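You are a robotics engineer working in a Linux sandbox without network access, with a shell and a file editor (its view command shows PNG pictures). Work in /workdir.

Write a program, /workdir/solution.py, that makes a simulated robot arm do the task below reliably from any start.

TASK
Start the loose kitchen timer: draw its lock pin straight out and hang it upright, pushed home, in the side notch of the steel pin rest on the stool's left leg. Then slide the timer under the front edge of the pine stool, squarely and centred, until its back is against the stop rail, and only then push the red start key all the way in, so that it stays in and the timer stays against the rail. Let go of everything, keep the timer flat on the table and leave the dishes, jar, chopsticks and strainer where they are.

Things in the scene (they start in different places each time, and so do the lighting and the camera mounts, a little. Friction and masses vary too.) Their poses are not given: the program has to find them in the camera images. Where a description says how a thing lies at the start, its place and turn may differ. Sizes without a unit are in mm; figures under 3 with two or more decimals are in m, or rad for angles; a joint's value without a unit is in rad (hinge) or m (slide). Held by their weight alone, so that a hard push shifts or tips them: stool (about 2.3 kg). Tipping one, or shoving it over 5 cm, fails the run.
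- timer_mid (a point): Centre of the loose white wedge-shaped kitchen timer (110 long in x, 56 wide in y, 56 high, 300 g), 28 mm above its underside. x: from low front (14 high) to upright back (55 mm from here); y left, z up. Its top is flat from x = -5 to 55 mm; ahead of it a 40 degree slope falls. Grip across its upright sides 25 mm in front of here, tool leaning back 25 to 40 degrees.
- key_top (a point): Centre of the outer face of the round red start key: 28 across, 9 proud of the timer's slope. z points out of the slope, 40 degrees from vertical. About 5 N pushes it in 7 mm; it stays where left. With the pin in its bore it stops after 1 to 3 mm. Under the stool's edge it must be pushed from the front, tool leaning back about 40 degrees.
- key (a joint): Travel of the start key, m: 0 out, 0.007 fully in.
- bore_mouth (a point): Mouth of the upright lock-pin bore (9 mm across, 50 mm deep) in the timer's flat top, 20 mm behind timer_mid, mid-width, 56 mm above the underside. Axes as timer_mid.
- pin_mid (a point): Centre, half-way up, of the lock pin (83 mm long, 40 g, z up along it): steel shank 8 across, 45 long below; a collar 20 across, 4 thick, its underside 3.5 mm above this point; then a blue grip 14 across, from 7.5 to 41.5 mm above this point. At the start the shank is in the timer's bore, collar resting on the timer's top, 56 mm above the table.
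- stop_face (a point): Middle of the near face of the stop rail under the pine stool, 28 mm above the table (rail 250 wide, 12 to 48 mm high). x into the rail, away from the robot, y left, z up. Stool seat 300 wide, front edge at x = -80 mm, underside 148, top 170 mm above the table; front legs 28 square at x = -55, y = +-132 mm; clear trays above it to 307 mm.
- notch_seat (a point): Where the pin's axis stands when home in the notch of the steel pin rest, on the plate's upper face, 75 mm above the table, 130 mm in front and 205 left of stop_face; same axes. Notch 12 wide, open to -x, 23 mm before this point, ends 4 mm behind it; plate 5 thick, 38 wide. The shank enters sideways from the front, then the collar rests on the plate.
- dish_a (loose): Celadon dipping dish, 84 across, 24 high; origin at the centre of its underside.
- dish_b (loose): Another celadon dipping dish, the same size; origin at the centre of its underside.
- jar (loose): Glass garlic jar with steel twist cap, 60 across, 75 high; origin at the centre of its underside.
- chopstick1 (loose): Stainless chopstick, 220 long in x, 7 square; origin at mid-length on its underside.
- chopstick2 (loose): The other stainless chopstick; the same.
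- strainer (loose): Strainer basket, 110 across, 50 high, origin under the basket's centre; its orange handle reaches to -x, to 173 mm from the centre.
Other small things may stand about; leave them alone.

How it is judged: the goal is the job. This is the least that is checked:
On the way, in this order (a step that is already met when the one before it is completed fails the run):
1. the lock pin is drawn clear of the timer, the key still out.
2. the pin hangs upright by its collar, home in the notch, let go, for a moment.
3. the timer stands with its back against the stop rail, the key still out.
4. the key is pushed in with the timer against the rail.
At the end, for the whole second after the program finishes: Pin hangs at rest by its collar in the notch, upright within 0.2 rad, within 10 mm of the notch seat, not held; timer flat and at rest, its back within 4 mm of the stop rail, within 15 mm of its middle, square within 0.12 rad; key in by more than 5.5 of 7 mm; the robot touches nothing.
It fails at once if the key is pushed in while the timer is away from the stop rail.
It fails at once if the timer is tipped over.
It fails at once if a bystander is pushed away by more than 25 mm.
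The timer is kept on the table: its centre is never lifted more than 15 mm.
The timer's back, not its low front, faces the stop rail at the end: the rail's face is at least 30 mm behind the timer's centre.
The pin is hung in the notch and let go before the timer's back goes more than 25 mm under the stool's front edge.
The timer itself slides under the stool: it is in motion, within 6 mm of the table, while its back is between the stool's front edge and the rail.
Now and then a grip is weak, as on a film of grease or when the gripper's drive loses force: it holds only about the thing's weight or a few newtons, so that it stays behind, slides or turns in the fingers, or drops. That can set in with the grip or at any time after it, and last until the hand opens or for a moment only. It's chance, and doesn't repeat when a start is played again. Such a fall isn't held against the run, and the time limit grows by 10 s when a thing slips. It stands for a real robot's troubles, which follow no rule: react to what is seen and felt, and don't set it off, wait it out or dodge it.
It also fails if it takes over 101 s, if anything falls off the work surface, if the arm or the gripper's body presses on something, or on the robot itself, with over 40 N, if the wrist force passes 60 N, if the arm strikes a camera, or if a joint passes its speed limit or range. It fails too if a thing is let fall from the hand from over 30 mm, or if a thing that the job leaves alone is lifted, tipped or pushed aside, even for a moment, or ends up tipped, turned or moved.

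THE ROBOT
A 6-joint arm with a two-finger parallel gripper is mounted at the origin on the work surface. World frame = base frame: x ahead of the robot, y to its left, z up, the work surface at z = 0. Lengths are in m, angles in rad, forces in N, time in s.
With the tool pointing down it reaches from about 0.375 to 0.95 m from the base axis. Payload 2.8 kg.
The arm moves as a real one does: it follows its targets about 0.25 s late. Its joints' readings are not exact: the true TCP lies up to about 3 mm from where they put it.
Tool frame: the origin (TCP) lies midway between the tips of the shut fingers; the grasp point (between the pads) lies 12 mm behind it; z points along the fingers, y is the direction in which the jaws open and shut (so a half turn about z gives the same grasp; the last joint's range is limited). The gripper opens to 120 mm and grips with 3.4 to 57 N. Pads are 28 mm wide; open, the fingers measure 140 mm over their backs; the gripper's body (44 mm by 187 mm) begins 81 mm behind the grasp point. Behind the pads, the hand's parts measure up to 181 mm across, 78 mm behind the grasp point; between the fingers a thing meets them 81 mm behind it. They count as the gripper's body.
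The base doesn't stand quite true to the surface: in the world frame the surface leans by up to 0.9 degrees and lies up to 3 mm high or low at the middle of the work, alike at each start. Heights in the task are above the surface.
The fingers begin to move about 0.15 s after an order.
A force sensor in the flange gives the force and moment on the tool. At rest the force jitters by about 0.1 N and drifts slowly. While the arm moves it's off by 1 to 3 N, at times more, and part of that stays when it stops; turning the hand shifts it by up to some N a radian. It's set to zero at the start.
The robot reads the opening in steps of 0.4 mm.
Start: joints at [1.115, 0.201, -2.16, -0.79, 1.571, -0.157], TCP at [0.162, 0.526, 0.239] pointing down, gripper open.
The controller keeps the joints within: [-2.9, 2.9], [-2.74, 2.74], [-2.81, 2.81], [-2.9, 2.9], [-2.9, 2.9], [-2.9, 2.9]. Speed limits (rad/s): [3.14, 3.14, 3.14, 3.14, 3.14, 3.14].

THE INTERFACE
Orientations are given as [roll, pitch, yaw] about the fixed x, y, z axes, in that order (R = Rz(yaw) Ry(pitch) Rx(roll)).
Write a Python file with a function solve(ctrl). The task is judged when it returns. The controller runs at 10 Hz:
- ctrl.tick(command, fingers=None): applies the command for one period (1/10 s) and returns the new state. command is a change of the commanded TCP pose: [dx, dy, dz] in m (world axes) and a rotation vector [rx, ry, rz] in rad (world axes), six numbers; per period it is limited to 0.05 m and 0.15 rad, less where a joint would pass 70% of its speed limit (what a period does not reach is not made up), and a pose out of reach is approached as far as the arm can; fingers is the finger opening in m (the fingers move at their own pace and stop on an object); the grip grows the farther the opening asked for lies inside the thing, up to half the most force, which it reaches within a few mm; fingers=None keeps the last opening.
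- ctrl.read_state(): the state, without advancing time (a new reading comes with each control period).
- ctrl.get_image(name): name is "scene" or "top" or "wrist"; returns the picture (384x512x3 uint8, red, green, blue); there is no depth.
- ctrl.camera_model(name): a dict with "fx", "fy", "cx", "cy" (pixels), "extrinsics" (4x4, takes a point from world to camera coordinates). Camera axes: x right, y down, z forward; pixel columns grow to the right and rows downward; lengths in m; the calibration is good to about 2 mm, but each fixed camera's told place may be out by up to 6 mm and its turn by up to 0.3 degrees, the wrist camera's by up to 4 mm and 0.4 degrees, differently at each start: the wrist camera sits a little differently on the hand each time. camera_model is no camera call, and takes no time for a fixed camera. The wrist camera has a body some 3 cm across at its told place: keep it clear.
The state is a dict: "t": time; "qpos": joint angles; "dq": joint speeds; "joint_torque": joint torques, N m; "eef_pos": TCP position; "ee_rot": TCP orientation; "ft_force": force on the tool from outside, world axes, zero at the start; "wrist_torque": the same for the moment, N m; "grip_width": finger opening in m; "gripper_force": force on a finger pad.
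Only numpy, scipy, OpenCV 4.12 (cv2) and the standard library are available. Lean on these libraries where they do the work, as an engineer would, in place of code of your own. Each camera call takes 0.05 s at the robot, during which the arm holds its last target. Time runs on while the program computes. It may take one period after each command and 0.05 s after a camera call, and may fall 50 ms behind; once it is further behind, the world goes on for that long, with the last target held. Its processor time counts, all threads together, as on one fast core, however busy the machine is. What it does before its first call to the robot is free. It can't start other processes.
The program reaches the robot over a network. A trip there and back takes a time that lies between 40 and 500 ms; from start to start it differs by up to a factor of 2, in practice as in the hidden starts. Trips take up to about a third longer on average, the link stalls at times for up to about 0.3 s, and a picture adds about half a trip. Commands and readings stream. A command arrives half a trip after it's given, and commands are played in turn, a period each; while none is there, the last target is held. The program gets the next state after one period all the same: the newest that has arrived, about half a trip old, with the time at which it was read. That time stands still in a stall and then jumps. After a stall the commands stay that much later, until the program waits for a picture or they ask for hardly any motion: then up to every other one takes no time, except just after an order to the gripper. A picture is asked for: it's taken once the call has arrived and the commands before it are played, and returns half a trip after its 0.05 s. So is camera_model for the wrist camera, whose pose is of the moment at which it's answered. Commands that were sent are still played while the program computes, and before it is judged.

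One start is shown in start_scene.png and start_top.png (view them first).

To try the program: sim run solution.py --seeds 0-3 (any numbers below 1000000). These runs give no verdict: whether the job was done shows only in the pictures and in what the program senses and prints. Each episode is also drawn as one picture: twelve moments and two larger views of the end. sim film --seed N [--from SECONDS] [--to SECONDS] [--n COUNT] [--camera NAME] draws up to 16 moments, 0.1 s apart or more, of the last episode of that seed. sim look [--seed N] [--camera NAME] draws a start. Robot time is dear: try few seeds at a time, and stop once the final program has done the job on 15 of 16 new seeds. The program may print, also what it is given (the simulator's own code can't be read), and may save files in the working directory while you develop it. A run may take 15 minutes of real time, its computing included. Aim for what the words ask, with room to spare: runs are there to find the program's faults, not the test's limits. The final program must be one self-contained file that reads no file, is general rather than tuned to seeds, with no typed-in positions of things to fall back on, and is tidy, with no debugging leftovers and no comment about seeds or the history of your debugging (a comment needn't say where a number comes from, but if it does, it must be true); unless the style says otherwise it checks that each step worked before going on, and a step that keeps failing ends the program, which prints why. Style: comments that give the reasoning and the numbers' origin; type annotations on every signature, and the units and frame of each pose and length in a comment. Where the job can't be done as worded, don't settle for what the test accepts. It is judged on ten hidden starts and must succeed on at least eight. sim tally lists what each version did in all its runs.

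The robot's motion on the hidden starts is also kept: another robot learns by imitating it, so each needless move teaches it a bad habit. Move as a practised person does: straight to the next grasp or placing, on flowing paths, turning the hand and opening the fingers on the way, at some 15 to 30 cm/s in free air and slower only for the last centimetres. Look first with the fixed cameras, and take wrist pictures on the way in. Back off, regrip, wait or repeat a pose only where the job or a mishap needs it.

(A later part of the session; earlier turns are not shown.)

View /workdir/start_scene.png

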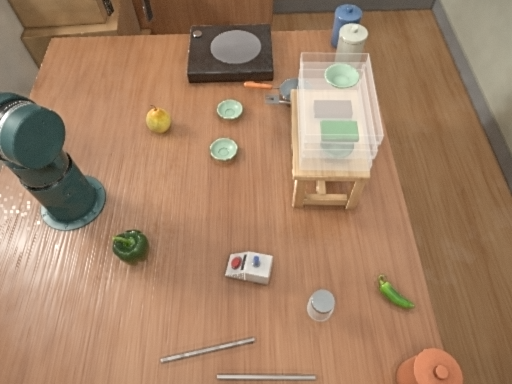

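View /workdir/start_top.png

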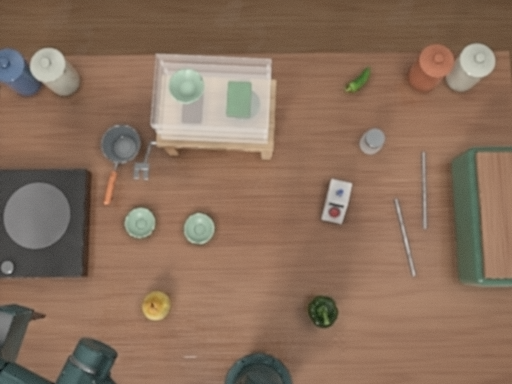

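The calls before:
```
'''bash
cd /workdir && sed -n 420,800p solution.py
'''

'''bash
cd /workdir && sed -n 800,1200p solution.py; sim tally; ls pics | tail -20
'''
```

```text
    wrist = pose[:3, 3] - 0.2401 * pose[:3, 2]
    swing = Rotation.from_euler("z", np.arctan2(wrist[1], wrist[0]) - np.arcsin(0.0862 / np.hypot(*wrist[:2])))
    wrist, axes = swing.inv().apply(wrist), swing.inv().as_matrix() @ pose[:3, :3]
    pitch = np.arctan2(-axes[2, 2], axes[0, 2])  # of the link from joint 4 to joint 5, from upright
    out, up = wrist[0] - 0.1999 * np.sin(pitch), wrist[2] - 0.1999 * np.cos(pitch)  # joint 4
    upper, fore, above = 0.4193, 0.369, up - 0.3299
    elbow = np.arccos(np.clip((out ** 2 + above ** 2 - upper ** 2 - fore ** 2) / (2 * upper * fore), -1, 1))
    joint2 = np.arctan2(out, above) - np.arctan2(fore * np.sin(elbow), upper + fore * np.cos(elbow))
    joint4, joint6 = pitch - joint2 - elbow, np.arctan2(axes[1, 1], axes[1, 0]) + np.pi / 2
    if not (out > 0.13 and up > 0.09 and 0.3 < elbow < 2.76 and abs(joint4) < 2.84 and np.cos(joint6) > np.cos(2.8)):
        return None
    return np.c_[swing.apply([(out, side, up) for side in np.linspace(-0.02, 0.12, 8)]), np.full(8, 0.047)]


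def clearance(balls: Array, columns: Array) -> float:
    """The least gap (m) between balls (world x, y, z, radius; m) and columns (world x, y, top; m)."""
    over = np.maximum(balls[:, 2:3] - columns[:, 2], 0)
    return float((np.hypot(cdist(balls[:, :2], columns[:, :2]), over) - balls[:, 3:]).min(initial=np.inf))


class Robot:
    """The arm, gripper and cameras. `target` is the commanded hand pose."""

    def __init__(self, ctrl: Any) -> None:
        self.ctrl = ctrl
        self.states = [ctrl.read_state()]
        self.target = START
        self.lens = ctrl.camera_model("wrist")
        self.mount = np.linalg.inv(self.lens["extrinsics"] @ self.pose)  # camera pose, tool frame

    @property
    def pose(self) -> Array:
        """The hand pose last read."""
        return frame(self.states[-1]["eef_pos"], Rotation.from_euler("xyz", self.states[-1]["ee_rot"]))

    @property
    def width(self) -> float:
        """The finger opening last read, m."""
        return self.states[-1]["grip_width"]

    def reading(self, key: str, count: int) -> Array:
        """The median of the last `count` readings of a state entry."""
        return np.median([state[key] for state in self.states[-count:]], axis=0)

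    def tick(self, pose: Array, fingers: float | None = None) -> None:
        """Command a hand pose and a finger opening (m) for one period."""
        turn = Rotation.from_matrix(pose[:3, :3] @ self.target[:3, :3].T).as_rotvec()
        self.states.append(self.ctrl.tick(np.r_[pose[:3, 3] - self.target[:3, 3], turn], fingers))
        self.target = pose

    def hold(self, periods: int) -> None:
        """Keep the target, so that the lagging arm can catch up."""
        for _ in range(periods):
            self.tick(self.target)

    def path(self, legs: Sequence[Leg], blend: float = 0.5) -> Iterator[Array]:
        """One hand pose per period along the legs. Averaging over `blend` s rounds the corners and
        eases the start and the stop."""
        poses = np.array([self.target, *(pose for pose, _ in legs)])
        turns = Rotation.from_matrix(poses[:, :3, :3])
        quats = turns.as_quat()
        quats[1:] *= np.cumprod(np.sign((quats[1:] * quats[:-1]).sum(1)))[:, None]  # the short way round
        knots = np.c_[poses[:, :3, 3], quats]
        spans = np.maximum(np.linalg.norm(np.diff(knots[:, :3], axis=0), axis=1) / [speed for _, speed in legs],
                           (turns[1:] * turns[:-1].inv()).magnitude() / TURN_RATE)
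        times = np.r_[0, np.cumsum(spans + 1e-6)]
        lags, weights = np.linspace(0, blend, 21), np.hanning(21) / np.hanning(21).sum()
        for now in np.arange(PERIOD, times[-1] + blend + PERIOD / 2, PERIOD):
            point = np.array([weights @ np.interp(now - lags, times, knot) for knot in knots.T])
            yield frame(point[:3], Rotation.from_quat(point[3:]))

    def move(self, legs: Sequence[Leg], fingers: float | None = None, blend: float = 0.5,
             proceed: Callable[[], bool] = lambda: True) -> bool:
        """Move through free air, setting the fingers (m) on the way, for as long as `proceed`
        holds. Returns whether it did to the end."""
        for count, pose in enumerate(self.path(legs, blend)):
            self.tick(pose, fingers)
            now, lately = self.reading("ft_force", 2), self.reading("ft_force", min(count + 2, 15))
            if np.linalg.norm(now - lately) > BUMP and np.linalg.norm(now) > np.linalg.norm(lately):
                self.relax()
                raise Failure("the hand bumped into something")
            if not proceed():
                return False
        return True

    def relax(self, way: Array | None = None, more: float = 0.0) -> None:
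        """Take back the command's lead over the hand: wholly, or along the world direction `way`
        and by `more` m beyond."""
        lead = self.target[:3, 3] - self.pose[:3, 3]
        if way is not None:
            lead = (lead @ way + more) * way
        parts = int(np.linalg.norm(lead) / 0.02) + 1  # well under the limit for one period
        for _ in range(parts):
            self.tick(moved(self.target, -lead / parts))

    def feel(self, poses: Iterator[Array], goal: Array, way: Array, push: Callable[[], float], touch: float,
             fingers: float | None = None, proceed: Callable[[], bool] = lambda: True) -> float | None:
        """Follow `poses`, while `proceed` holds, until the hand meets something. That is expected at
        the hand pose `goal`, moving along the world direction `way`; `push` reads the force against it.

        The sensor's offset changes with the motion, so the zero is renewed until 6 mm from the goal.
        From there a rise of `touch` N counts; before, it takes 5 N more. Returns how far (m) past
        the goal the contact was, or None if there was none.
        """
        history = [push()]
        zero = history[0]
        for pose in itertools.chain(poses, (self.target for _ in range(4))):
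            self.tick(pose, fingers)
            history.append(push())
            past = float((self.pose[:3, 3] - goal[:3, 3]) @ way)
            close = past > -6 * MM
            if not close:
                zero = float(np.median(history[-7:]))
            if history[-1] - zero > touch + (0.0 if close else 5.0):
                self.relax(way, 0.7 * MM)  # the hand creeps about that far while the news travels
                return past
            if not proceed():
                break
        return None

    def force_against(self, way: Array) -> float:
        """The force (N) on the hand against the world direction `way`."""
        return float(-self.states[-1]["ft_force"] @ way)

    def light_force_against(self, way: Array, at: Array) -> float:
        """The same for a force at the tool-frame point `at` (m), but read from its moment, which
        is several times less noisy."""
        lever = np.cross(self.pose[:3, :3] @ (at - SENSOR), -way)
        return float(self.states[-1]["wrist_torque"] @ lever / (lever @ lever))

    def grip(self, width: float) -> bool:
        """Close on a thing `width` m wide; returns whether the fingers stopped at that width."""
        for _ in range(20):
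            before = self.width
            self.tick(self.target, width - 7 * MM)  # 7 mm inside gives the full grip
            if abs(self.width - before) < 0.5 * MM and self.width < width + 4 * MM:
                break
        return self.holds(width)

    def holds(self, width: float) -> bool:
        """Whether the fingers are still kept apart by a thing `width` m wide."""
        return abs(self.width - width) < 4 * MM

    def release(self, opening: float) -> None:
        """Open the fingers to `opening` m and wait until they are nearly there."""
        for _ in range(20):
            self.tick(self.target, opening)
            if self.width > opening - 6 * MM:
                return
        raise Failure("the fingers do not open")

    def fixed_view(self, name: str) -> View:
        """A picture from a fixed camera."""
        lens = self.ctrl.camera_model(name)
        return View(self.ctrl.get_image(name), lens, np.linalg.inv(lens["extrinsics"]))

    def wrist_view(self, settle: int = 2) -> View:
        """A wrist picture at the end of a move, `settle` periods after its last command."""
        self.hold(settle)
        rgb = self.ctrl.get_image("wrist")
        before = self.pose
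        self.states.append(self.ctrl.read_state())
        # The hand may still be creeping, and the picture is about 0.05 s older than this reading.
        share = 0.05 / max(self.states[-1]["t"] - self.states[-2]["t"], PERIOD)
        pose = between(self.pose, before, share)
        hand = [solid for _, solid in finger_parts(self.width)] + [SLIDES]
        return View(rgb, self.lens, pose @ self.mount, [apply(pose, solid) for solid in hand])

    def calibrate_mount(self) -> None:
        """Correct the wrist camera's told pose, which is out by up to 4 mm (twice the shank's play
        in the notch), from where the open fingers show in its picture."""
        glints = box((-20, -9), (-90, 90), (0, -50))  # the pads' far edges can shine as bright as wood
        view = View(self.ctrl.get_image("wrist"), self.lens, self.mount, [SLIDES, glints])  # tool frame
        # Measured against a gripped pin: the fingers' outline, seen from one side, fits 1 mm off.
        fingers, eye = placed(frame([0.0, -1 * MM, 0.0]), finger_parts(self.width)), self.mount[:3, 3]

        def error(p: Array) -> Array:
            """The camera's shift (m) and its turn about itself (rad), tool frame."""
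            return frame(eye + p[:3], Rotation.from_rotvec(p[3:])) @ frame(-eye)

        p, match = fit(view, lambda p: placed(np.linalg.inv(error(p)), fingers), np.zeros(6),
                       [2 * MM] * 3 + [0.003] * 3, (12, 6, 3, 2))
        self.note(f"wrist camera is off by {np.round(p[:3] / MM, 1)} mm (match {match:.2f})")
        if match > 0.4:
            self.mount = error(p) @ self.mount

    def note(self, text: str) -> None:
        """Print a line of the log."""
        print(f"{self.states[-1]['t']:5.1f} s  {text}")


# --------------------------------------------------------------------------------------- job

TRIES = 4  # of one step, before giving up
PIN_OPENING, TIMER_OPENING = 0.045, 0.080  # m; 12 mm or more a side covers the top camera's error
LYING_OPENING = 0.03  # m; narrow, since a fallen pin may lie close to something
LOW_LEAN = np.radians(-50)  # gripped so, a lying pin sits in the fingers much as a drawn one does
ROUGH = (0.01, 0.01, 2 * MM, 0.05)  # the spread of a place that only the top camera has seen
RAIL_LEAN = np.radians(22)  # the least lean at which a grip keeps the camera off the stool at the rail


class Job:
    """The task's steps.

    `timer` and `stool` are the latest estimates of their places and `key` of the key's travel (m).
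    `table` is the table's world z (m) near the timer, and `clutter` the other things, as columns.
    `held`, passed between the steps, is the pin's pose in the tool frame.
    """

    def __init__(self, robot: Robot) -> None:
        self.robot = robot
        top = robot.fixed_view("top")
        self.timer, self.stool = spot_timer(top), spot_stool(top)
        self.key = self.table = 0.0
        self.clutter = spot_clutter(top, self.timer, self.stool)
        robot.calibrate_mount()

    def run(self) -> None:
        """Do the job."""
        self.hang_pin()
        self.start_timer()
        self.robot.note("done")

    @property
    def ahead(self) -> Array:
        """The world direction into the notch and into the rail."""
        return standing(self.stool)[:3, 0]

    def arm_clear(self, pose: Array) -> bool:
        """Whether the arm can take a hand pose without its wrist touching anything."""
        balls = wrist_balls(pose)
        return balls is not None and clearance(balls, self.clutter) > 0

    def greatest_lean(self, poses: Callable[[float], Sequence[Array]], most: int, least: int) -> float:
        """The greatest lean (rad), between `most` and `least` degrees, at which the arm can take
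        all of `poses(lean)`. Leaning back keeps the camera off the stool, but it lowers the wrist
        and folds the arm towards its limits."""
        for lean in np.radians(np.arange(most, least - 1, -2)):
            if all(map(self.arm_clear, poses(lean))):
                return float(lean)
        raise Failure("the arm has no room for the next grasp")

    def off_stool(self, pose: Array) -> Array:
        """A hand pose on the way past the stool, drawn back if need be to keep the TCP 35 mm in front
        of the seat. The timer can start so far in that a straight way would graze the seat's corner."""
        return moved(pose, -max(relative(self.stool, pose[:3, 3])[0] + 0.115, 0.0) * self.ahead)

    def survey(self, point: Array) -> View:
        """After a mishap: rise, and look at the table around a world point (m) from 0.37 m up."""
        spot = relative(self.stool, point)
        spot = apply(standing(self.stool), [min(spot[0] - 0.05, -0.15), spot[1], 0.21])
        lean = self.greatest_lean(lambda a: [hand_at(spot, self.stool[3], a)], 24, 0)
        clear = moved(self.robot.target, max(0.12 - self.robot.target[2, 3], 0.0) * UP)
        self.robot.move([(clear, 0.18), (hand_at(spot, self.stool[3], lean), FAST)], TIMER_OPENING)
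        return self.robot.wrist_view()

    # ---- the pin

    def hang_pin(self) -> None:
        """Get the pin from the timer into the notch, from wherever a slip leaves it."""
        held = self.draw_pin()
        for _ in range(TRIES):
            if held is not None and self.seat_pin(held):
                return
            held = self.recover_pin()
        raise Failure("the pin will not hang in the notch")

    def pin_grasp(self, collar: Array, lean: float) -> Array:
        """The hand pose that grips an upright pin whose collar is at a world point (m). The pin is
        round, so the hand already has the heading that it needs at the notch."""
        return hand_at(collar + PIN_GRIP * UP, self.stool[3], lean)

    def pin_seat(self) -> Array:
        """The pose of the pin hanging home in the notch."""
        return standing(np.r_[apply(standing(self.stool), NOTCH), self.stool[3]])

    def swing_to(self, end: Array) -> None:
        """Move to a hand pose on an arc about the base, which a straight line from the start would
        pass too closely. The descent comes late, so the wrist stays high over what is on the way."""
        start, legs = self.robot.target, []
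        (r0, a0), (r1, a1) = ((np.hypot(*p[:2, 3]), np.arctan2(p[1, 3], p[0, 3])) for p in (start, end))
        for u in np.linspace(0, 1, 9)[1:]:
            pose, r, a = between(start, end, u), r0 + u * (r1 - r0), a0 + u * (a1 - a0)
            pose[:3, 3] = r * np.cos(a), r * np.sin(a), start[2, 3] + u * u * (end[2, 3] - start[2, 3])
            legs.append((self.off_stool(pose) if u < 1 else pose, FAST))
        self.robot.move(legs, PIN_OPENING, blend=0.8)

    def draw_pin(self) -> Array | None:
        """Grip the pin in the timer, draw it and carry it to the notch's mouth. Returns `held`, or
        None if the pin is not there or the fingers lose it."""
        robot, bore = self.robot, apply(standing(self.timer), BORE)
        short = -0.045 * self.ahead + 0.03 * UP  # from here the camera sees the whole timer
        lean = self.greatest_lean(lambda a: [moved(self.pin_grasp(bore, a), s) for s in (short, 0 * UP)], 30, 16)
        self.swing_to(moved(self.pin_grasp(bore, lean), short))
        view = robot.wrist_view()
        if not self.locate_timer(view):
            raise Failure("the wrist camera does not show the timer")
        self.table = self.stool[2] = self.timer[2]
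        pin = self.pin_in_bore(view)
        if pin is None:
            return None
        grasp = self.pin_grasp(pin[:3, 3], lean)
        robot.move([(grasp, NEAR)])
        held = np.linalg.inv(grasp) @ pin
        # The shank is 45 mm long, and can sink some 25 mm in a weak grip before the pin is lost:
        # only after 70 mm is a held pin surely clear of the bore.
        draw = [(moved(grasp, 0.015 * UP), 0.05), (moved(grasp, 0.085 * UP), NEAR)]

        def secure() -> bool:
            """A grip that is felt to fade while the pin is still deep in the bore is taken anew."""
            return robot.states[-1]["gripper_force"] > 8.0 or robot.pose[2, 3] > grasp[2, 3] + 8 * MM

        return held if robot.grip(PIN_WIDTH) and self.carry_pin(draw, held, secure) else None

    def pin_in_bore(self, view: View) -> Array | None:
        """The pin's pose, if a wrist picture shows it standing in the timer."""
        pin = standing(np.r_[apply(standing(self.timer), BORE), self.stool[3]])
        return None if self.pin_offset(view, pin, PIN, (3 * MM,) * 3) is None else pin

    def pin_offset(self, view: View, pose: Array, parts: Sequence[Part], spread: Sequence[float]) -> Array | None:
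        """How far (m, in the frame of `pose`) the pin's grip shows from where it would with the pin
        at that pose; None if it does not show there."""
        offset, _ = fit(view, lambda p: placed(pose @ frame(p), parts), np.zeros(3), spread, (16, 6, 3))
        centre = view.project(apply(pose @ frame(offset), [[[0.0, 0.0, 0.034]]]))
        return offset if sample(view.maps["blue"], centre)[0, 0] > 10 else None

    def carry_pin(self, lift: Sequence[Leg], held: Array, secure: Callable[[], bool] = lambda: True) -> bool:
        """Follow `lift` and go on to the notch's mouth. Stops and returns False if the pin is lost
        or `secure` fails."""
        # 55 mm short of home the camera sees the plate past the fingertips, and the joints, which
        # stick briefly as they start, have a run-up before the shank enters.
        mouth = moved(self.pin_seat() @ np.linalg.inv(held), -0.055 * self.ahead + 0.015 * UP)
        clear = self.off_stool(lift[-1][0])
        high = moved(mouth, 0.2 * (clear - mouth)[:3, 3] * [1, 1, 0] + 0.025 * UP - 0.012 * self.ahead)
        return self.robot.move([*lift, (clear, 0.2), (high, FAST), (mouth, 0.18)],
                               proceed=lambda: self.robot.holds(PIN_WIDTH) and secure())

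    def locate_rest(self, view: View) -> None:
        """Update the stool's place from the pin rest's plate."""
        foot = NOTCH * [1, 1, 0]  # the fit turns the plate about the notch, not about the far rail
        guess = np.r_[apply(standing(self.stool), foot), self.stool[3]]
        place, match = fit(view, lambda p: placed(standing(p) @ frame(-foot), FORK), guess, ROUGH, (24, 10, 4, 2))
        self.robot.note(f"notch at {worded(place)} (match {match:.2f})")
        if match < 0.5:
            raise Failure("the wrist camera does not show the pin rest")
        self.stool = np.r_[apply(standing(place), -foot), place[3]]

    def seat_pin(self, held: Array) -> bool:
        """From the notch's mouth, push the pin home, set it down and let go. Returns whether it
        is then seen hanging there."""
        robot = self.robot
        home = self.enter_notch(held)
        if home is not None:
            down = robot.target[2, 3] - home[2, 3]
            legs = [(moved(robot.target, (1.5 * MM - down) * UP), 0.02),
                    (moved(robot.target, -(down + 0.02) * UP), 0.007)]
            past = robot.feel(robot.path(legs), home, -UP, lambda: robot.force_against(-UP), 1.5)
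            robot.note(f"plate {felt(past)}")
        robot.release(PIN_OPENING)
        short = self.short_of_home(robot.wrist_view(settle=0))
        return short is not None and short < 4.5 * MM

    def short_of_home(self, view: View) -> float | None:
        """How far (m) short of home the pin hangs in the notch; None if it does not hang there."""
        seat = self.pin_seat()
        for blob in blobs(view.maps["blue"] > 20, 300, 4000):
            rough = apply(np.linalg.inv(seat), view.lift(blob, seat[2, 3] + 38 * MM)) * [1, 1, 0]
            if -0.028 < rough[0] < 0.008 and abs(rough[1]) < 0.008:
                offset = self.pin_offset(view, seat @ frame(rough), PIN_END, (3 * MM, 3 * MM, 1 * MM))
                if offset is not None:
                    self.robot.note(f"pin hangs {-(rough + offset)[0] / MM:.1f} mm short of home")
                    return float(-(rough + offset)[0])
        return None

    def enter_notch(self, held: Array) -> Array | None:
        """Slide the shank to the notch's end with the collar just over the plate. Returns the hand
        pose at which the collar would rest on the plate, or None if the pin is lost."""
        robot = self.robot
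        for blocked in range(TRIES):
            view = robot.wrist_view()
            if not robot.holds(PIN_WIDTH):
```

```text
            if not robot.holds(PIN_WIDTH):
                return None
            self.locate_rest(view)
            # Seen nearly end-on, the pin's height in the fingers is good to some 2 mm, and it can
            # only have sunk; out of sight, it has sunk far. The pads fix it sideways.
            hand = view.pose @ np.linalg.inv(robot.mount)
            slip = self.pin_offset(view, hand @ held, PIN_END, (2 * MM, 0.5 * MM, 10 * MM))
            shift, sunk = (0.0, 15 * MM) if slip is None else (slip[0], max(-slip[2], 0.0))
            robot.note(f"pin sits {sunk / MM:.1f} mm low and {shift / MM:.1f} mm forward in the fingers")
            pin = held @ frame([shift, 0.0, -sunk - blocked * 6 * MM])
            home, way = self.pin_seat() @ np.linalg.inv(pin), self.ahead
            above, shank = moved(home, 6 * MM * UP), apply(pin, [0.0, 0.0, -8 * MM])
            # Some 4 N on the rest already turns the light stool, so the last 2 mm are a crawl.
            legs = [(moved(above, -0.038 * way + 4 * MM * UP), 0.08), (moved(above, -2 * MM * way), 0.05),
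                    (moved(above, 4 * MM * way), 0.004)]
            past = robot.feel(robot.path(legs), above, way, lambda: robot.light_force_against(way, shank), 0.7,
                              proceed=lambda: robot.holds(PIN_WIDTH))
            robot.note(f"notch's end {felt(past)}")
            if not robot.holds(PIN_WIDTH):
                return None
            if past is None or past > -6 * MM:  # in a weak grip the pin yields without being felt
                return home
            # Stopped early: the collar hangs lower than it seemed, or the shank met a prong.
            robot.move([(moved(above, -0.055 * way + 0.012 * UP), 0.08)])
        raise Failure("the pin will not enter the notch")

    # ---- the pin, after a slip

    def recover_pin(self) -> Array | None:
        """Find the pin, take it again and carry it to the notch's mouth. Returns `held`, or None
        if that goes wrong too."""
        robot = self.robot
        robot.note("the pin slipped; looking for it")
        hand = robot.pose[:3, 3]
        if np.linalg.norm((hand - apply(standing(self.timer), BORE))[:2]) < 0.03 and hand[2] > BORE[2]:
            if robot.holds(PIN_WIDTH):
                robot.relax()  # let it back down into the bore
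            robot.release(PIN_OPENING)
            held = self.draw_pin()
            if held is not None or robot.width < PIN_OPENING / 2:  # it was there, so the fingers shut
                return held
        elif np.linalg.norm(hand - self.pin_seat()[:3, 3]) < 0.04:
            short = self.short_of_home(robot.wrist_view())
            if short is not None:
                return self.unhook_pin(moved(self.pin_seat(), -short * self.ahead))
        view = self.survey(hand)
        if self.pin_in_bore(view) is not None:
            return self.draw_pin()
        return self.pick_up_pin(self.find_fallen_pin(view, hand))

    def unhook_pin(self, pin: Array) -> Array | None:
        """Take the pin that hangs short of home, at the pose `pin`, back to the notch's mouth.
        Returns `held`, or None if it is lost."""
        robot = self.robot
        grasp = self.pin_grasp(pin[:3, 3], self.greatest_lean(lambda a: [self.pin_grasp(pin[:3, 3], a)], 30, 16))
        robot.move([(grasp, NEAR)])
        held, raised = np.linalg.inv(grasp) @ pin, moved(grasp, 8 * MM * UP)
        lift = [(raised, 0.03), (moved(raised, -0.04 * self.ahead), 0.08)]
        return held if robot.grip(PIN_WIDTH) and self.carry_pin(lift, held) else None

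    def find_fallen_pin(self, view: View, near: Array) -> Array:
        """The place (see `lying`) of the pin, which fell near a world point (m) that `view` surveys."""
        place = spot_lying_pin(view, self.table)
        for name in ("top", "scene"):  # it rolled out of the wrist camera's sight
            if place is None:
                fixed = self.robot.fixed_view(name)
                spots = [fixed.lift(blob, 0.013) for blob in blobs(fixed.maps["blue"] > 8, 8, 120)]
                spot = min(spots, key=lambda s: np.linalg.norm(s - near), default=None)
                if spot is not None and np.linalg.norm((spot - near)[:2]) < 0.3:
                    place = spot_lying_pin(self.survey(spot), self.table)
        if place is None:
            raise Failure("the fallen pin is nowhere to be seen lying on the table")
        self.robot.note(f"pin lies at {worded(place)}")
        return place

    def hand_clear(self, pose: Array) -> bool:
        """Whether the arm can take a hand pose, and come straight down to it, touching nothing."""
        x, y, _ = relative(self.stool, pose[:3, 3])
        if (x > -0.08 and abs(y) < 0.15) or not self.arm_clear(pose):
            return False
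        stool = np.vstack([box((-80,), range(-150, 151, 10), (307,)), box(range(-80, 120, 10), (-150, 150), (307,)),
                           box(range(-153, -110, 7), range(186, 225, 9), (75,)), np.linspace(ROD[0], ROD[1], 8)])
        timer = box(range(-55, 56, 10), range(-28, 29, 8), (56,))
        columns = np.vstack([self.clutter, apply(standing(self.stool), stool), apply(standing(self.timer), timer)])
        return clearance(np.c_[apply(pose, HAND[:, :3]), HAND[:, 3]], columns) > 0

    @staticmethod
    def lying_grasp(place: Array, flip: bool, lean: float) -> Array:
        """The hand pose that grips the lying pin's blue part with the fingertips' low corner 3 mm
        off the table. The camera's side is towards the grip's end, or with `flip` the shank's."""
        towards_end = lean if flip else -lean  # the pads then reach that way from the tips
        along = 23 * MM - 15 * MM * np.sin(towards_end)
        point = apply(standing(place), [along, 0.0, 3 * MM + 14 * MM * abs(np.sin(lean))])
        return hand_at(point, place[3] + np.pi * flip, lean, 0.0)

    def pick_up_pin(self, place: Array) -> Array | None:
        """Take the pin from the table to the notch's mouth. Returns `held`, or None if it is lost.
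        Where there is no room for the hand at LOW_LEAN, the pin is first laid where there is."""
        if not self.hand_clear(self.lying_grasp(place, False, LOW_LEAN)):
            place = self.lay_pin_handy(place)
        held = None if place is None else self.grip_lying_pin(place, False, LOW_LEAN)
        if held is None:
            return None
        raised = moved(self.robot.target, 0.12 * UP)
        upright = self.pin_seat() @ np.linalg.inv(held)
        upright[:3, 3] = apply(standing(self.stool), [-0.21, relative(self.stool, raised[:3, 3])[1], 0.15])
        return held if self.carry_pin([(raised, NEAR), *self.turn_to(raised, upright)], held) else None

    def turn_to(self, start: Array, end: Array) -> list[Leg]:
        """Legs between two hand poses of any heading. The hand turns pointing down, the way round
        that the last joint allows, and far enough from the stool for its 94 mm half width."""
        bearing = np.arctan2(end[1, 3], end[0, 3])
        yaws = [(np.arctan2(p[0, 1], -p[1, 1]) - bearing + np.pi) % (2 * np.pi) - np.pi for p in (start, end)]
        x, y, z = relative(self.stool, (start[:3, 3] + end[:3, 3]) / 2)
        point = apply(standing(self.stool), [min(x, -0.21), y, max(z, 0.13)])
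        return [(hand_at(point, bearing + np.mean(yaws), 0.0, 0.0), 0.2), (end, 0.2)]

    def lower_to_table(self, pose: Array) -> None:
        """Come down to a hand pose just over the table, stopping short if anything is felt."""
        robot = self.robot
        legs = [(moved(pose, 0.015 * UP), NEAR), (pose, 0.02)]
        robot.feel(robot.path(legs), pose, -UP, lambda: robot.force_against(-UP), 3.0)

    def grip_lying_pin(self, place: Array, flip: bool, lean: float) -> Array | None:
        """Come down on the lying pin, with a last look on the way, and grip it. Returns `held`, or
        None if it is no longer there."""
        robot = self.robot
        ready = moved(self.lying_grasp(place, flip, lean), 0.07 * UP)
        robot.move([*self.turn_to(robot.target, moved(ready, 0.04 * UP)), (ready, NEAR)], LYING_OPENING)
        place, match = fit(robot.wrist_view(), lambda p: placed(lying(p), PIN), place,
                           (5 * MM, 5 * MM, 0.3 * MM, 0.1), (20, 8, 3))
        if match < 0.4:
            return None
        self.lower_to_table(self.lying_grasp(place, flip, lean))
        return np.linalg.inv(robot.target) @ lying(place) if robot.grip(PIN_WIDTH) else None

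    def lay_pin_handy(self, place: Array) -> Array | None:
        """Pick the lying pin up with a steep hand and lay it at the nearest place in front of the
        stool where it can be gripped at LOW_LEAN. Returns that place, or None if it is lost."""
        robot = self.robot
        grips = [(flip, lean) for lean in np.radians([0, 20, -20, 35, -35]) for flip in (False, True)
                 if self.hand_clear(self.lying_grasp(place, flip, lean))]
        if not grips:
            raise Failure("the fallen pin lies where the hand has no room to take it")
        spots = apply(standing(self.stool), box((-170, -200, -230), range(-200, 301, 25), (0,)))
        goals = [np.r_[spot[:2], place[2], self.stool[3] + yaw] for spot in spots for yaw in (-2.2, -1.8, 1.8, 2.2)]
        goals.sort(key=lambda g: np.linalg.norm(g[:2] - place[:2]) - 0.03 * np.cos(g[3] - place[3]))
        plan = next(((goal, grip) for goal in goals if self.hand_clear(self.lying_grasp(goal, False, LOW_LEAN))
                     for grip in grips if self.hand_clear(self.lying_grasp(goal, *grip))), None)
        if plan is None:
            raise Failure("there is no room on the table to set the fallen pin upright")
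        goal, grip = plan
        if self.grip_lying_pin(place, *grip) is None:
            return None
        down = self.lying_grasp(goal, *grip)
        raised, over = moved(robot.target, 0.1 * UP), moved(down, 0.1 * UP)
        if not robot.move([(raised, NEAR), *self.turn_to(raised, over)], proceed=lambda: robot.holds(PIN_WIDTH)):
            return None
        self.lower_to_table(down)
        robot.release(LYING_OPENING)
        robot.move([(over, NEAR)])
        return goal

    # ---- the timer

    def start_timer(self) -> None:
        """Get the timer against the rail and press its key there."""
        robot = self.robot
        ready = self.over_timer()
        clear = moved(robot.target, -0.04 * self.ahead + 0.035 * UP)
        high = self.off_stool(moved(ready, 0.2 * (clear - ready)[:3, 3] * [1, 1, 0] + 0.025 * UP))
        robot.move([(clear, 0.15), (high, FAST), (ready, 0.18)], TIMER_OPENING)
        pressed = False
        for _ in range(2 * TRIES):
            view = robot.wrist_view()
            if not self.locate_timer(view):
                self.find_timer()
            elif not self.at_rail(view):
                self.slide_timer()
            elif pressed and self.key > 5.5 * MM:
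                return
            else:
                pressed = self.press_key()
        raise Failure("the timer will not stay against the rail with its key in")

    def locate_timer(self, view: View) -> bool:
        """Update the timer's place and its key's travel from a wrist picture; returns whether the
        timer shows. If it is not where expected, the fit starts again from each red spot."""
        seat = [apply(standing(self.stool), SEAT)]
        red = blobs(view.maps["red"] > 0.8 * (view.maps["pine"] + 10), 150, 8000)[:2]
        guesses = [self.timer] + [
            np.r_[apply(standing(np.r_[view.lift(blob, 0.04), yaw]), [0.036, 0.0, 0.0])[:2], self.timer[2], yaw]
            for blob in red for yaw in self.timer[3] + np.array([0.0, 0.3, -0.3, 0.6, -0.6])]
        for guess in guesses:
            rough, _ = fit(view, lambda p: placed(standing(p), timer_parts()), guess, ROUGH, (24, 10), seat)
            p, match = fit(view, lambda p: placed(standing(p), timer_parts(p[4], MARKINGS)),
                           np.r_[rough[:2], guess[2], rough[3], KEY_TRAVEL / 2], (*ROUGH, 5 * MM), (6, 3, 2), seat)
            key = view.project(apply(standing(p) @ KEY_BASE, [[[0.0, 0.0, KEY_PROUD / 2]]]))
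            if match > 0.65 and (np.abs(key - view.size / 2) < view.size / 2).all():  # not just a corner
                self.timer, self.key = p[:4], p[4]
                self.robot.note(f"timer at {worded(self.timer)}, key {self.key / MM:.1f} mm in (match {match:.2f})")
                return True
        return False

    def find_timer(self) -> None:
        """Look from higher up for a timer that stayed behind, and go over it."""
        self.robot.note("the timer is not where it should be; looking for it")
        if not any(self.locate_timer(self.survey(self.timer[:3] - back * self.ahead)) for back in (0.05, 0.13)):
            raise Failure("the timer is nowhere to be seen")
        self.robot.move([(self.over_timer(), FAST)], TIMER_OPENING)

    def at_rail(self, view: View) -> bool:
        """Whether the timer is square, centred and against the rail, by about half of what the task
        allows. Near the rail, the stool is located in the same picture so that errors cancel."""
        if np.linalg.norm((self.timer - self.before_rail(0.0))[:2]) > 0.03:
            return False
        hidden = [apply(standing(self.stool), SEAT), apply(standing(self.timer), WEDGE)]
        guess = np.r_[self.stool[:2], self.timer[2], self.stool[3]]
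        place, match = fit(view, lambda p: placed(standing(p), FRONTS), guess, (3 * MM, 3 * MM, 0.5 * MM, 0.01),
                           (10, 4, 2), hidden)
        if match > 0.45:
            self.stool = place
        gap, side, _ = -apply(np.linalg.inv(standing(self.stool)) @ standing(self.timer), [TIMER_BACK, 0.0, 0.0])
        skew = self.timer[3] - self.stool[3]
        self.robot.note(f"timer's back {gap / MM:.1f} mm from the rail, {side / MM:.1f} mm off centre, "
                        f"{skew:.3f} rad off square (match {match:.2f})")
        return gap < 2.7 * MM and abs(side) < 8 * MM and abs(skew) < 0.06

    def before_rail(self, gap: float, side: float = 0.0) -> Array:
        """The timer's place when it is square, its back `gap` m from the rail, `side` m left of centre."""
        return np.r_[apply(standing(self.stool), [-TIMER_BACK - gap, side, 0.0])[:2], self.timer[2], self.stool[3]]

    @staticmethod
    def timer_grasp(place: Array, lean: float) -> Array:
        """The hand pose that grips the sides of the timer standing at `place`.

        At 30 degrees the grasp point is the task's, 25 mm ahead of the middle. Towards RAIL_LEAN it
        moves down the slope, which keeps the camera's centre 25 mm or more from the seat and the
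        trays at the rail. Smaller leans do not go under the stool, so they use the task's point.
        """
        share = np.interp(lean, [RAIL_LEAN, np.radians(30)], [1, 0]) if lean >= RAIL_LEAN else 0.0
        tips = MM * np.array([-19 - 19 * share, 0.0, 24 - 7.5 * share])  # timer frame
        return hand_at(apply(standing(place), tips), place[3], lean, 0.0)

    def plan_slide(self) -> tuple[list[Array], float]:
        """The places through which the timer is lined up with the rail, and the lean (rad) for that.

        By choice it is lined up in one stroke, 15 mm before the seat's edge. If that would pass a
        stool's leg or a dish by less than 10 mm, the way bends round the leg or lines up farther in.
        """
        x, y, _ = relative(self.stool, self.timer[:3])
        posts = apply(standing(self.stool), box(range(-69, -40, 7), (-146, -132, -118, 118, 132, 146), (148,)))
        columns = np.vstack([self.clutter[np.linalg.norm(self.clutter[:, :2] - self.timer[:2], axis=1) < 0.4], posts])
        bends = [self.before_rail(gap, np.sign(y) * side) for gap, side in ((0.1, 0.2), (0.09, 0.06)) if side < abs(y)]
        gaps = (np.clip(-x - TIMER_BACK - 0.01, 0.02, 0.095), 0.095, 0.06, 0.03)
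        routes = [[*bend, self.before_rail(gap)] for gap in gaps
                  for count in range(len(bends) + 1) for bend in itertools.combinations(bends, count)]

        def stations(route: Sequence[Array]) -> Array:
            """Places along a route, from where the timer is."""
            return np.vstack([np.linspace(a, b, 12) for a, b in zip([self.timer, *route], route)])

        def room(route: Sequence[Array]) -> float:
            """The least gap (m) around the timer and the fingers along a route, up to 10 mm."""
            points = np.vstack([apply(standing(place), FOOTPRINT) for place in stations(route)])
            return min(round(clearance(np.c_[points, np.zeros(len(points))], columns), 3), 0.01)

        route = next((r for r in routes if room(r) == 0.01), None) or max(routes, key=room)
        return route, self.greatest_lean(lambda a: [self.timer_grasp(p, a) for p in stations(route)[::2]], 30, 10)

    def over_timer(self) -> Array:
        """The hand pose, 60 mm over the grasp, from which the timer is looked at."""
        return moved(self.timer_grasp(self.timer, self.plan_slide()[1]), 0.06 * UP)

    def slide_timer(self) -> None:
        """Grip the timer, slide it to the rail, let go and draw back to where the result shows."""
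        robot, way = self.robot, self.ahead
        route, lean = self.plan_slide()
        grasp = self.timer_grasp(self.timer, lean)
        robot.move([(moved(grasp, 0.04 * UP), NEAR), (grasp, NEAR)], TIMER_OPENING)
        free = robot.reading("ft_force", 4)[2]
        robot.hold(1)

        def load() -> float:
            """The force (N) with which the hand presses the timer onto the table."""
            return robot.states[-1]["ft_force"][2] - free

        def push() -> float:
            """The force (N) against the slide, less the load's friction (measured: about a quarter)."""
            return robot.force_against(way) - 0.25 * load()

        def on_table(legs: Sequence[Leg]) -> Iterator[Array]:
            """The path, with its height trimmed to bear on the leaning table with about 5 N. The arm
            yields some 3 N a mm and answers 0.4 s late, so a higher gain would make it hunt."""
            rise = 0.0
            for pose in robot.path(legs):
                rise = np.clip(rise + 0.05 * MM * (load() - 5.0), -4 * MM, 1.5 * MM)
                yield moved(pose, rise * UP)

        # With too small a lean for the stool, the timer is only lined up, and gripped anew there.
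        # The stool slides at about 7 N, hence the crawl and the light touch at the end.
        legs = [(self.timer_grasp(place, lean), 0.15) for place in route]
        if lean >= RAIL_LEAN:
            legs += [(self.timer_grasp(self.before_rail(gap), lean), speed)
                     for gap, speed in ((0.012, 0.11), (0.002, 0.03), (-0.008, 0.005))]
        if robot.grip(TIMER_WIDTH):
            past = robot.feel(on_table(legs), self.timer_grasp(self.before_rail(0.0), lean), way, push, 2.2,
                              proceed=lambda: robot.holds(TIMER_WIDTH))
            robot.note(f"slid at a lean of {np.degrees(lean):.0f} degrees; rail {felt(past)}")
        robot.release(TIMER_OPENING)
        carried = robot.pose @ np.linalg.inv(grasp) @ standing(self.timer)
        self.timer = np.r_[carried[:2, 3], self.timer[2], np.arctan2(carried[1, 0], carried[0, 0])]
        if np.linalg.norm((self.timer - self.before_rail(0.0))[:2]) < 0.02:
            robot.move([(self.key_pose(-0.05, self.key_lean()), 0.15)])
        else:
            robot.move([(moved(robot.target, 0.04 * UP), 0.15), (self.over_timer(), 0.15)])

    # ---- the key

    def key_pose(self, depth: float, lean: float) -> Array:
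        """The hand pose with the shut fingertips `depth` m past the face of the unpressed key."""
        point = apply(standing(self.timer) @ KEY_BASE, [0.0, 0.0, KEY_PROUD - depth])
        return hand_at(point, self.timer[3], lean, 0.0)

    def key_lean(self) -> float:
        """The lean (rad) for pressing: within 10 degrees of square to the key's face."""
        return self.greatest_lean(lambda a: [self.key_pose(d, a) for d in (-0.05, -0.02, 0.01)], 38, 30)

    def press_key(self) -> bool:
        """Shut the fingers on the way, push the key along its axis to its stop, and draw back.
        Returns whether the stop was felt."""
        robot, lean = self.robot, self.key_lean()
        way = -(standing(self.timer) @ KEY_BASE)[:3, 2]
        legs = [(self.key_pose(depth, lean), speed)
                for depth, speed in ((-0.005, 0.1), (0.005, 0.018), (KEY_TRAVEL + 0.008, 0.005))]
        # The key moves at about 5 N, so 8 N is its stop; much more would shove the stool.
        past = robot.feel(robot.path(legs), self.key_pose(0.0, lean), way, lambda: robot.force_against(way), 8.0, 0.0)
        robot.note(f"key's stop {felt(past)}")
        for count, pose in enumerate(robot.path([(self.key_pose(-0.05, lean), 0.15)])):
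            robot.tick(pose, TIMER_OPENING if count > 3 else None)  # off the key, open to uncover it
        return past is not None


def worded(place: Array) -> str:
    """A place, for the log."""
    return "({:.0f}, {:.0f}, {:.1f}) mm, {:.3f} rad".format(*place[:3] / MM, place[3])


def felt(past: float | None) -> str:
    """A result of Robot.feel, in words."""
    return "not felt" if past is None else f"felt at {past / MM:+.1f} mm"


def solve(ctrl: Any) -> None:
    """Do the job, or print why it could not be done."""
    try:
        Job(Robot(ctrl)).run()
    except Failure as failure:
        print(f"Giving up: {failure}.")
versions 1-3: 14 runs
version 4, dev.py: 1 runs, on seeds 0; peak wrist force 19 N, highest fall 0 mm, largest shift of a thing to be left alone 0 mm
version 5, dev.py: 3 runs, on seeds 1-2,11; peak wrist force 16 N, highest fall 1 mm, largest shift of a thing to be left alone 22 mm
version 6, dev.py: 4 runs, on seeds 1,3-4,10; peak wrist force 16 N, highest fall 0 mm, largest shift of a thing to be left alone 0 mm
version 7, dev.py: 6 runs, on seeds 5-9,12; peak wrist force 23 N, highest fall 0 mm, largest shift of a thing to be left alone 0 mm
version 8, dev.py: 1 runs, on seeds 4; peak wrist force 14 N, highest fall 1 mm, largest shift of a thing to be left alone 0 mm
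version 9, dev.py: 1 runs, on seeds 8; peak wrist force 17 N, highest fall 0 mm, largest shift of a thing to be left alone 0 mm
version 10, dev.py: 1 runs, on seeds 3; peak wrist force 19 N, highest fall 0 mm, largest shift of a thing to be left alone 0 mm
version 11, dev.py: 1 runs, on seeds 7; peak wrist force 32 N, highest fall 1 mm, largest shift of a thing to be left alone 0 mm
version 12, dev.py: 1 runs, on seeds 7; peak wrist force 12 N, highest fall 0 mm, largest shift of a thing to be left alone 0 mm
version 13, dev.py: 1 runs, on seeds 13; peak wrist force 9 N, highest fall 0 mm, largest shift of a thing to be left alone 0 mm
version 14, dev.py: 1 runs, on seeds 13; peak wrist force 17 N, highest fall 0 mm, largest shift of a thing to be left alone 0 mm
version 15, solution.py as it stands: 4 runs, on seeds 100-103; peak wrist force 18 N, highest fall 0 mm, largest shift of a thing to be left alone 0 mm
film_25_7.png
film_26_8.png
film_27_9.png
film_28_12.png
film_29_4.png
film_30_8.png
film_31_3.png
film_32_7.png
film_33_7.png
film_34_13.png
film_35_13.png
film_39_100.png
film_39_101.png
film_39_102.png
film_39_103.png
look_1.png
look_2.png
part_0_0.png
part_1_1.png
w.png
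```

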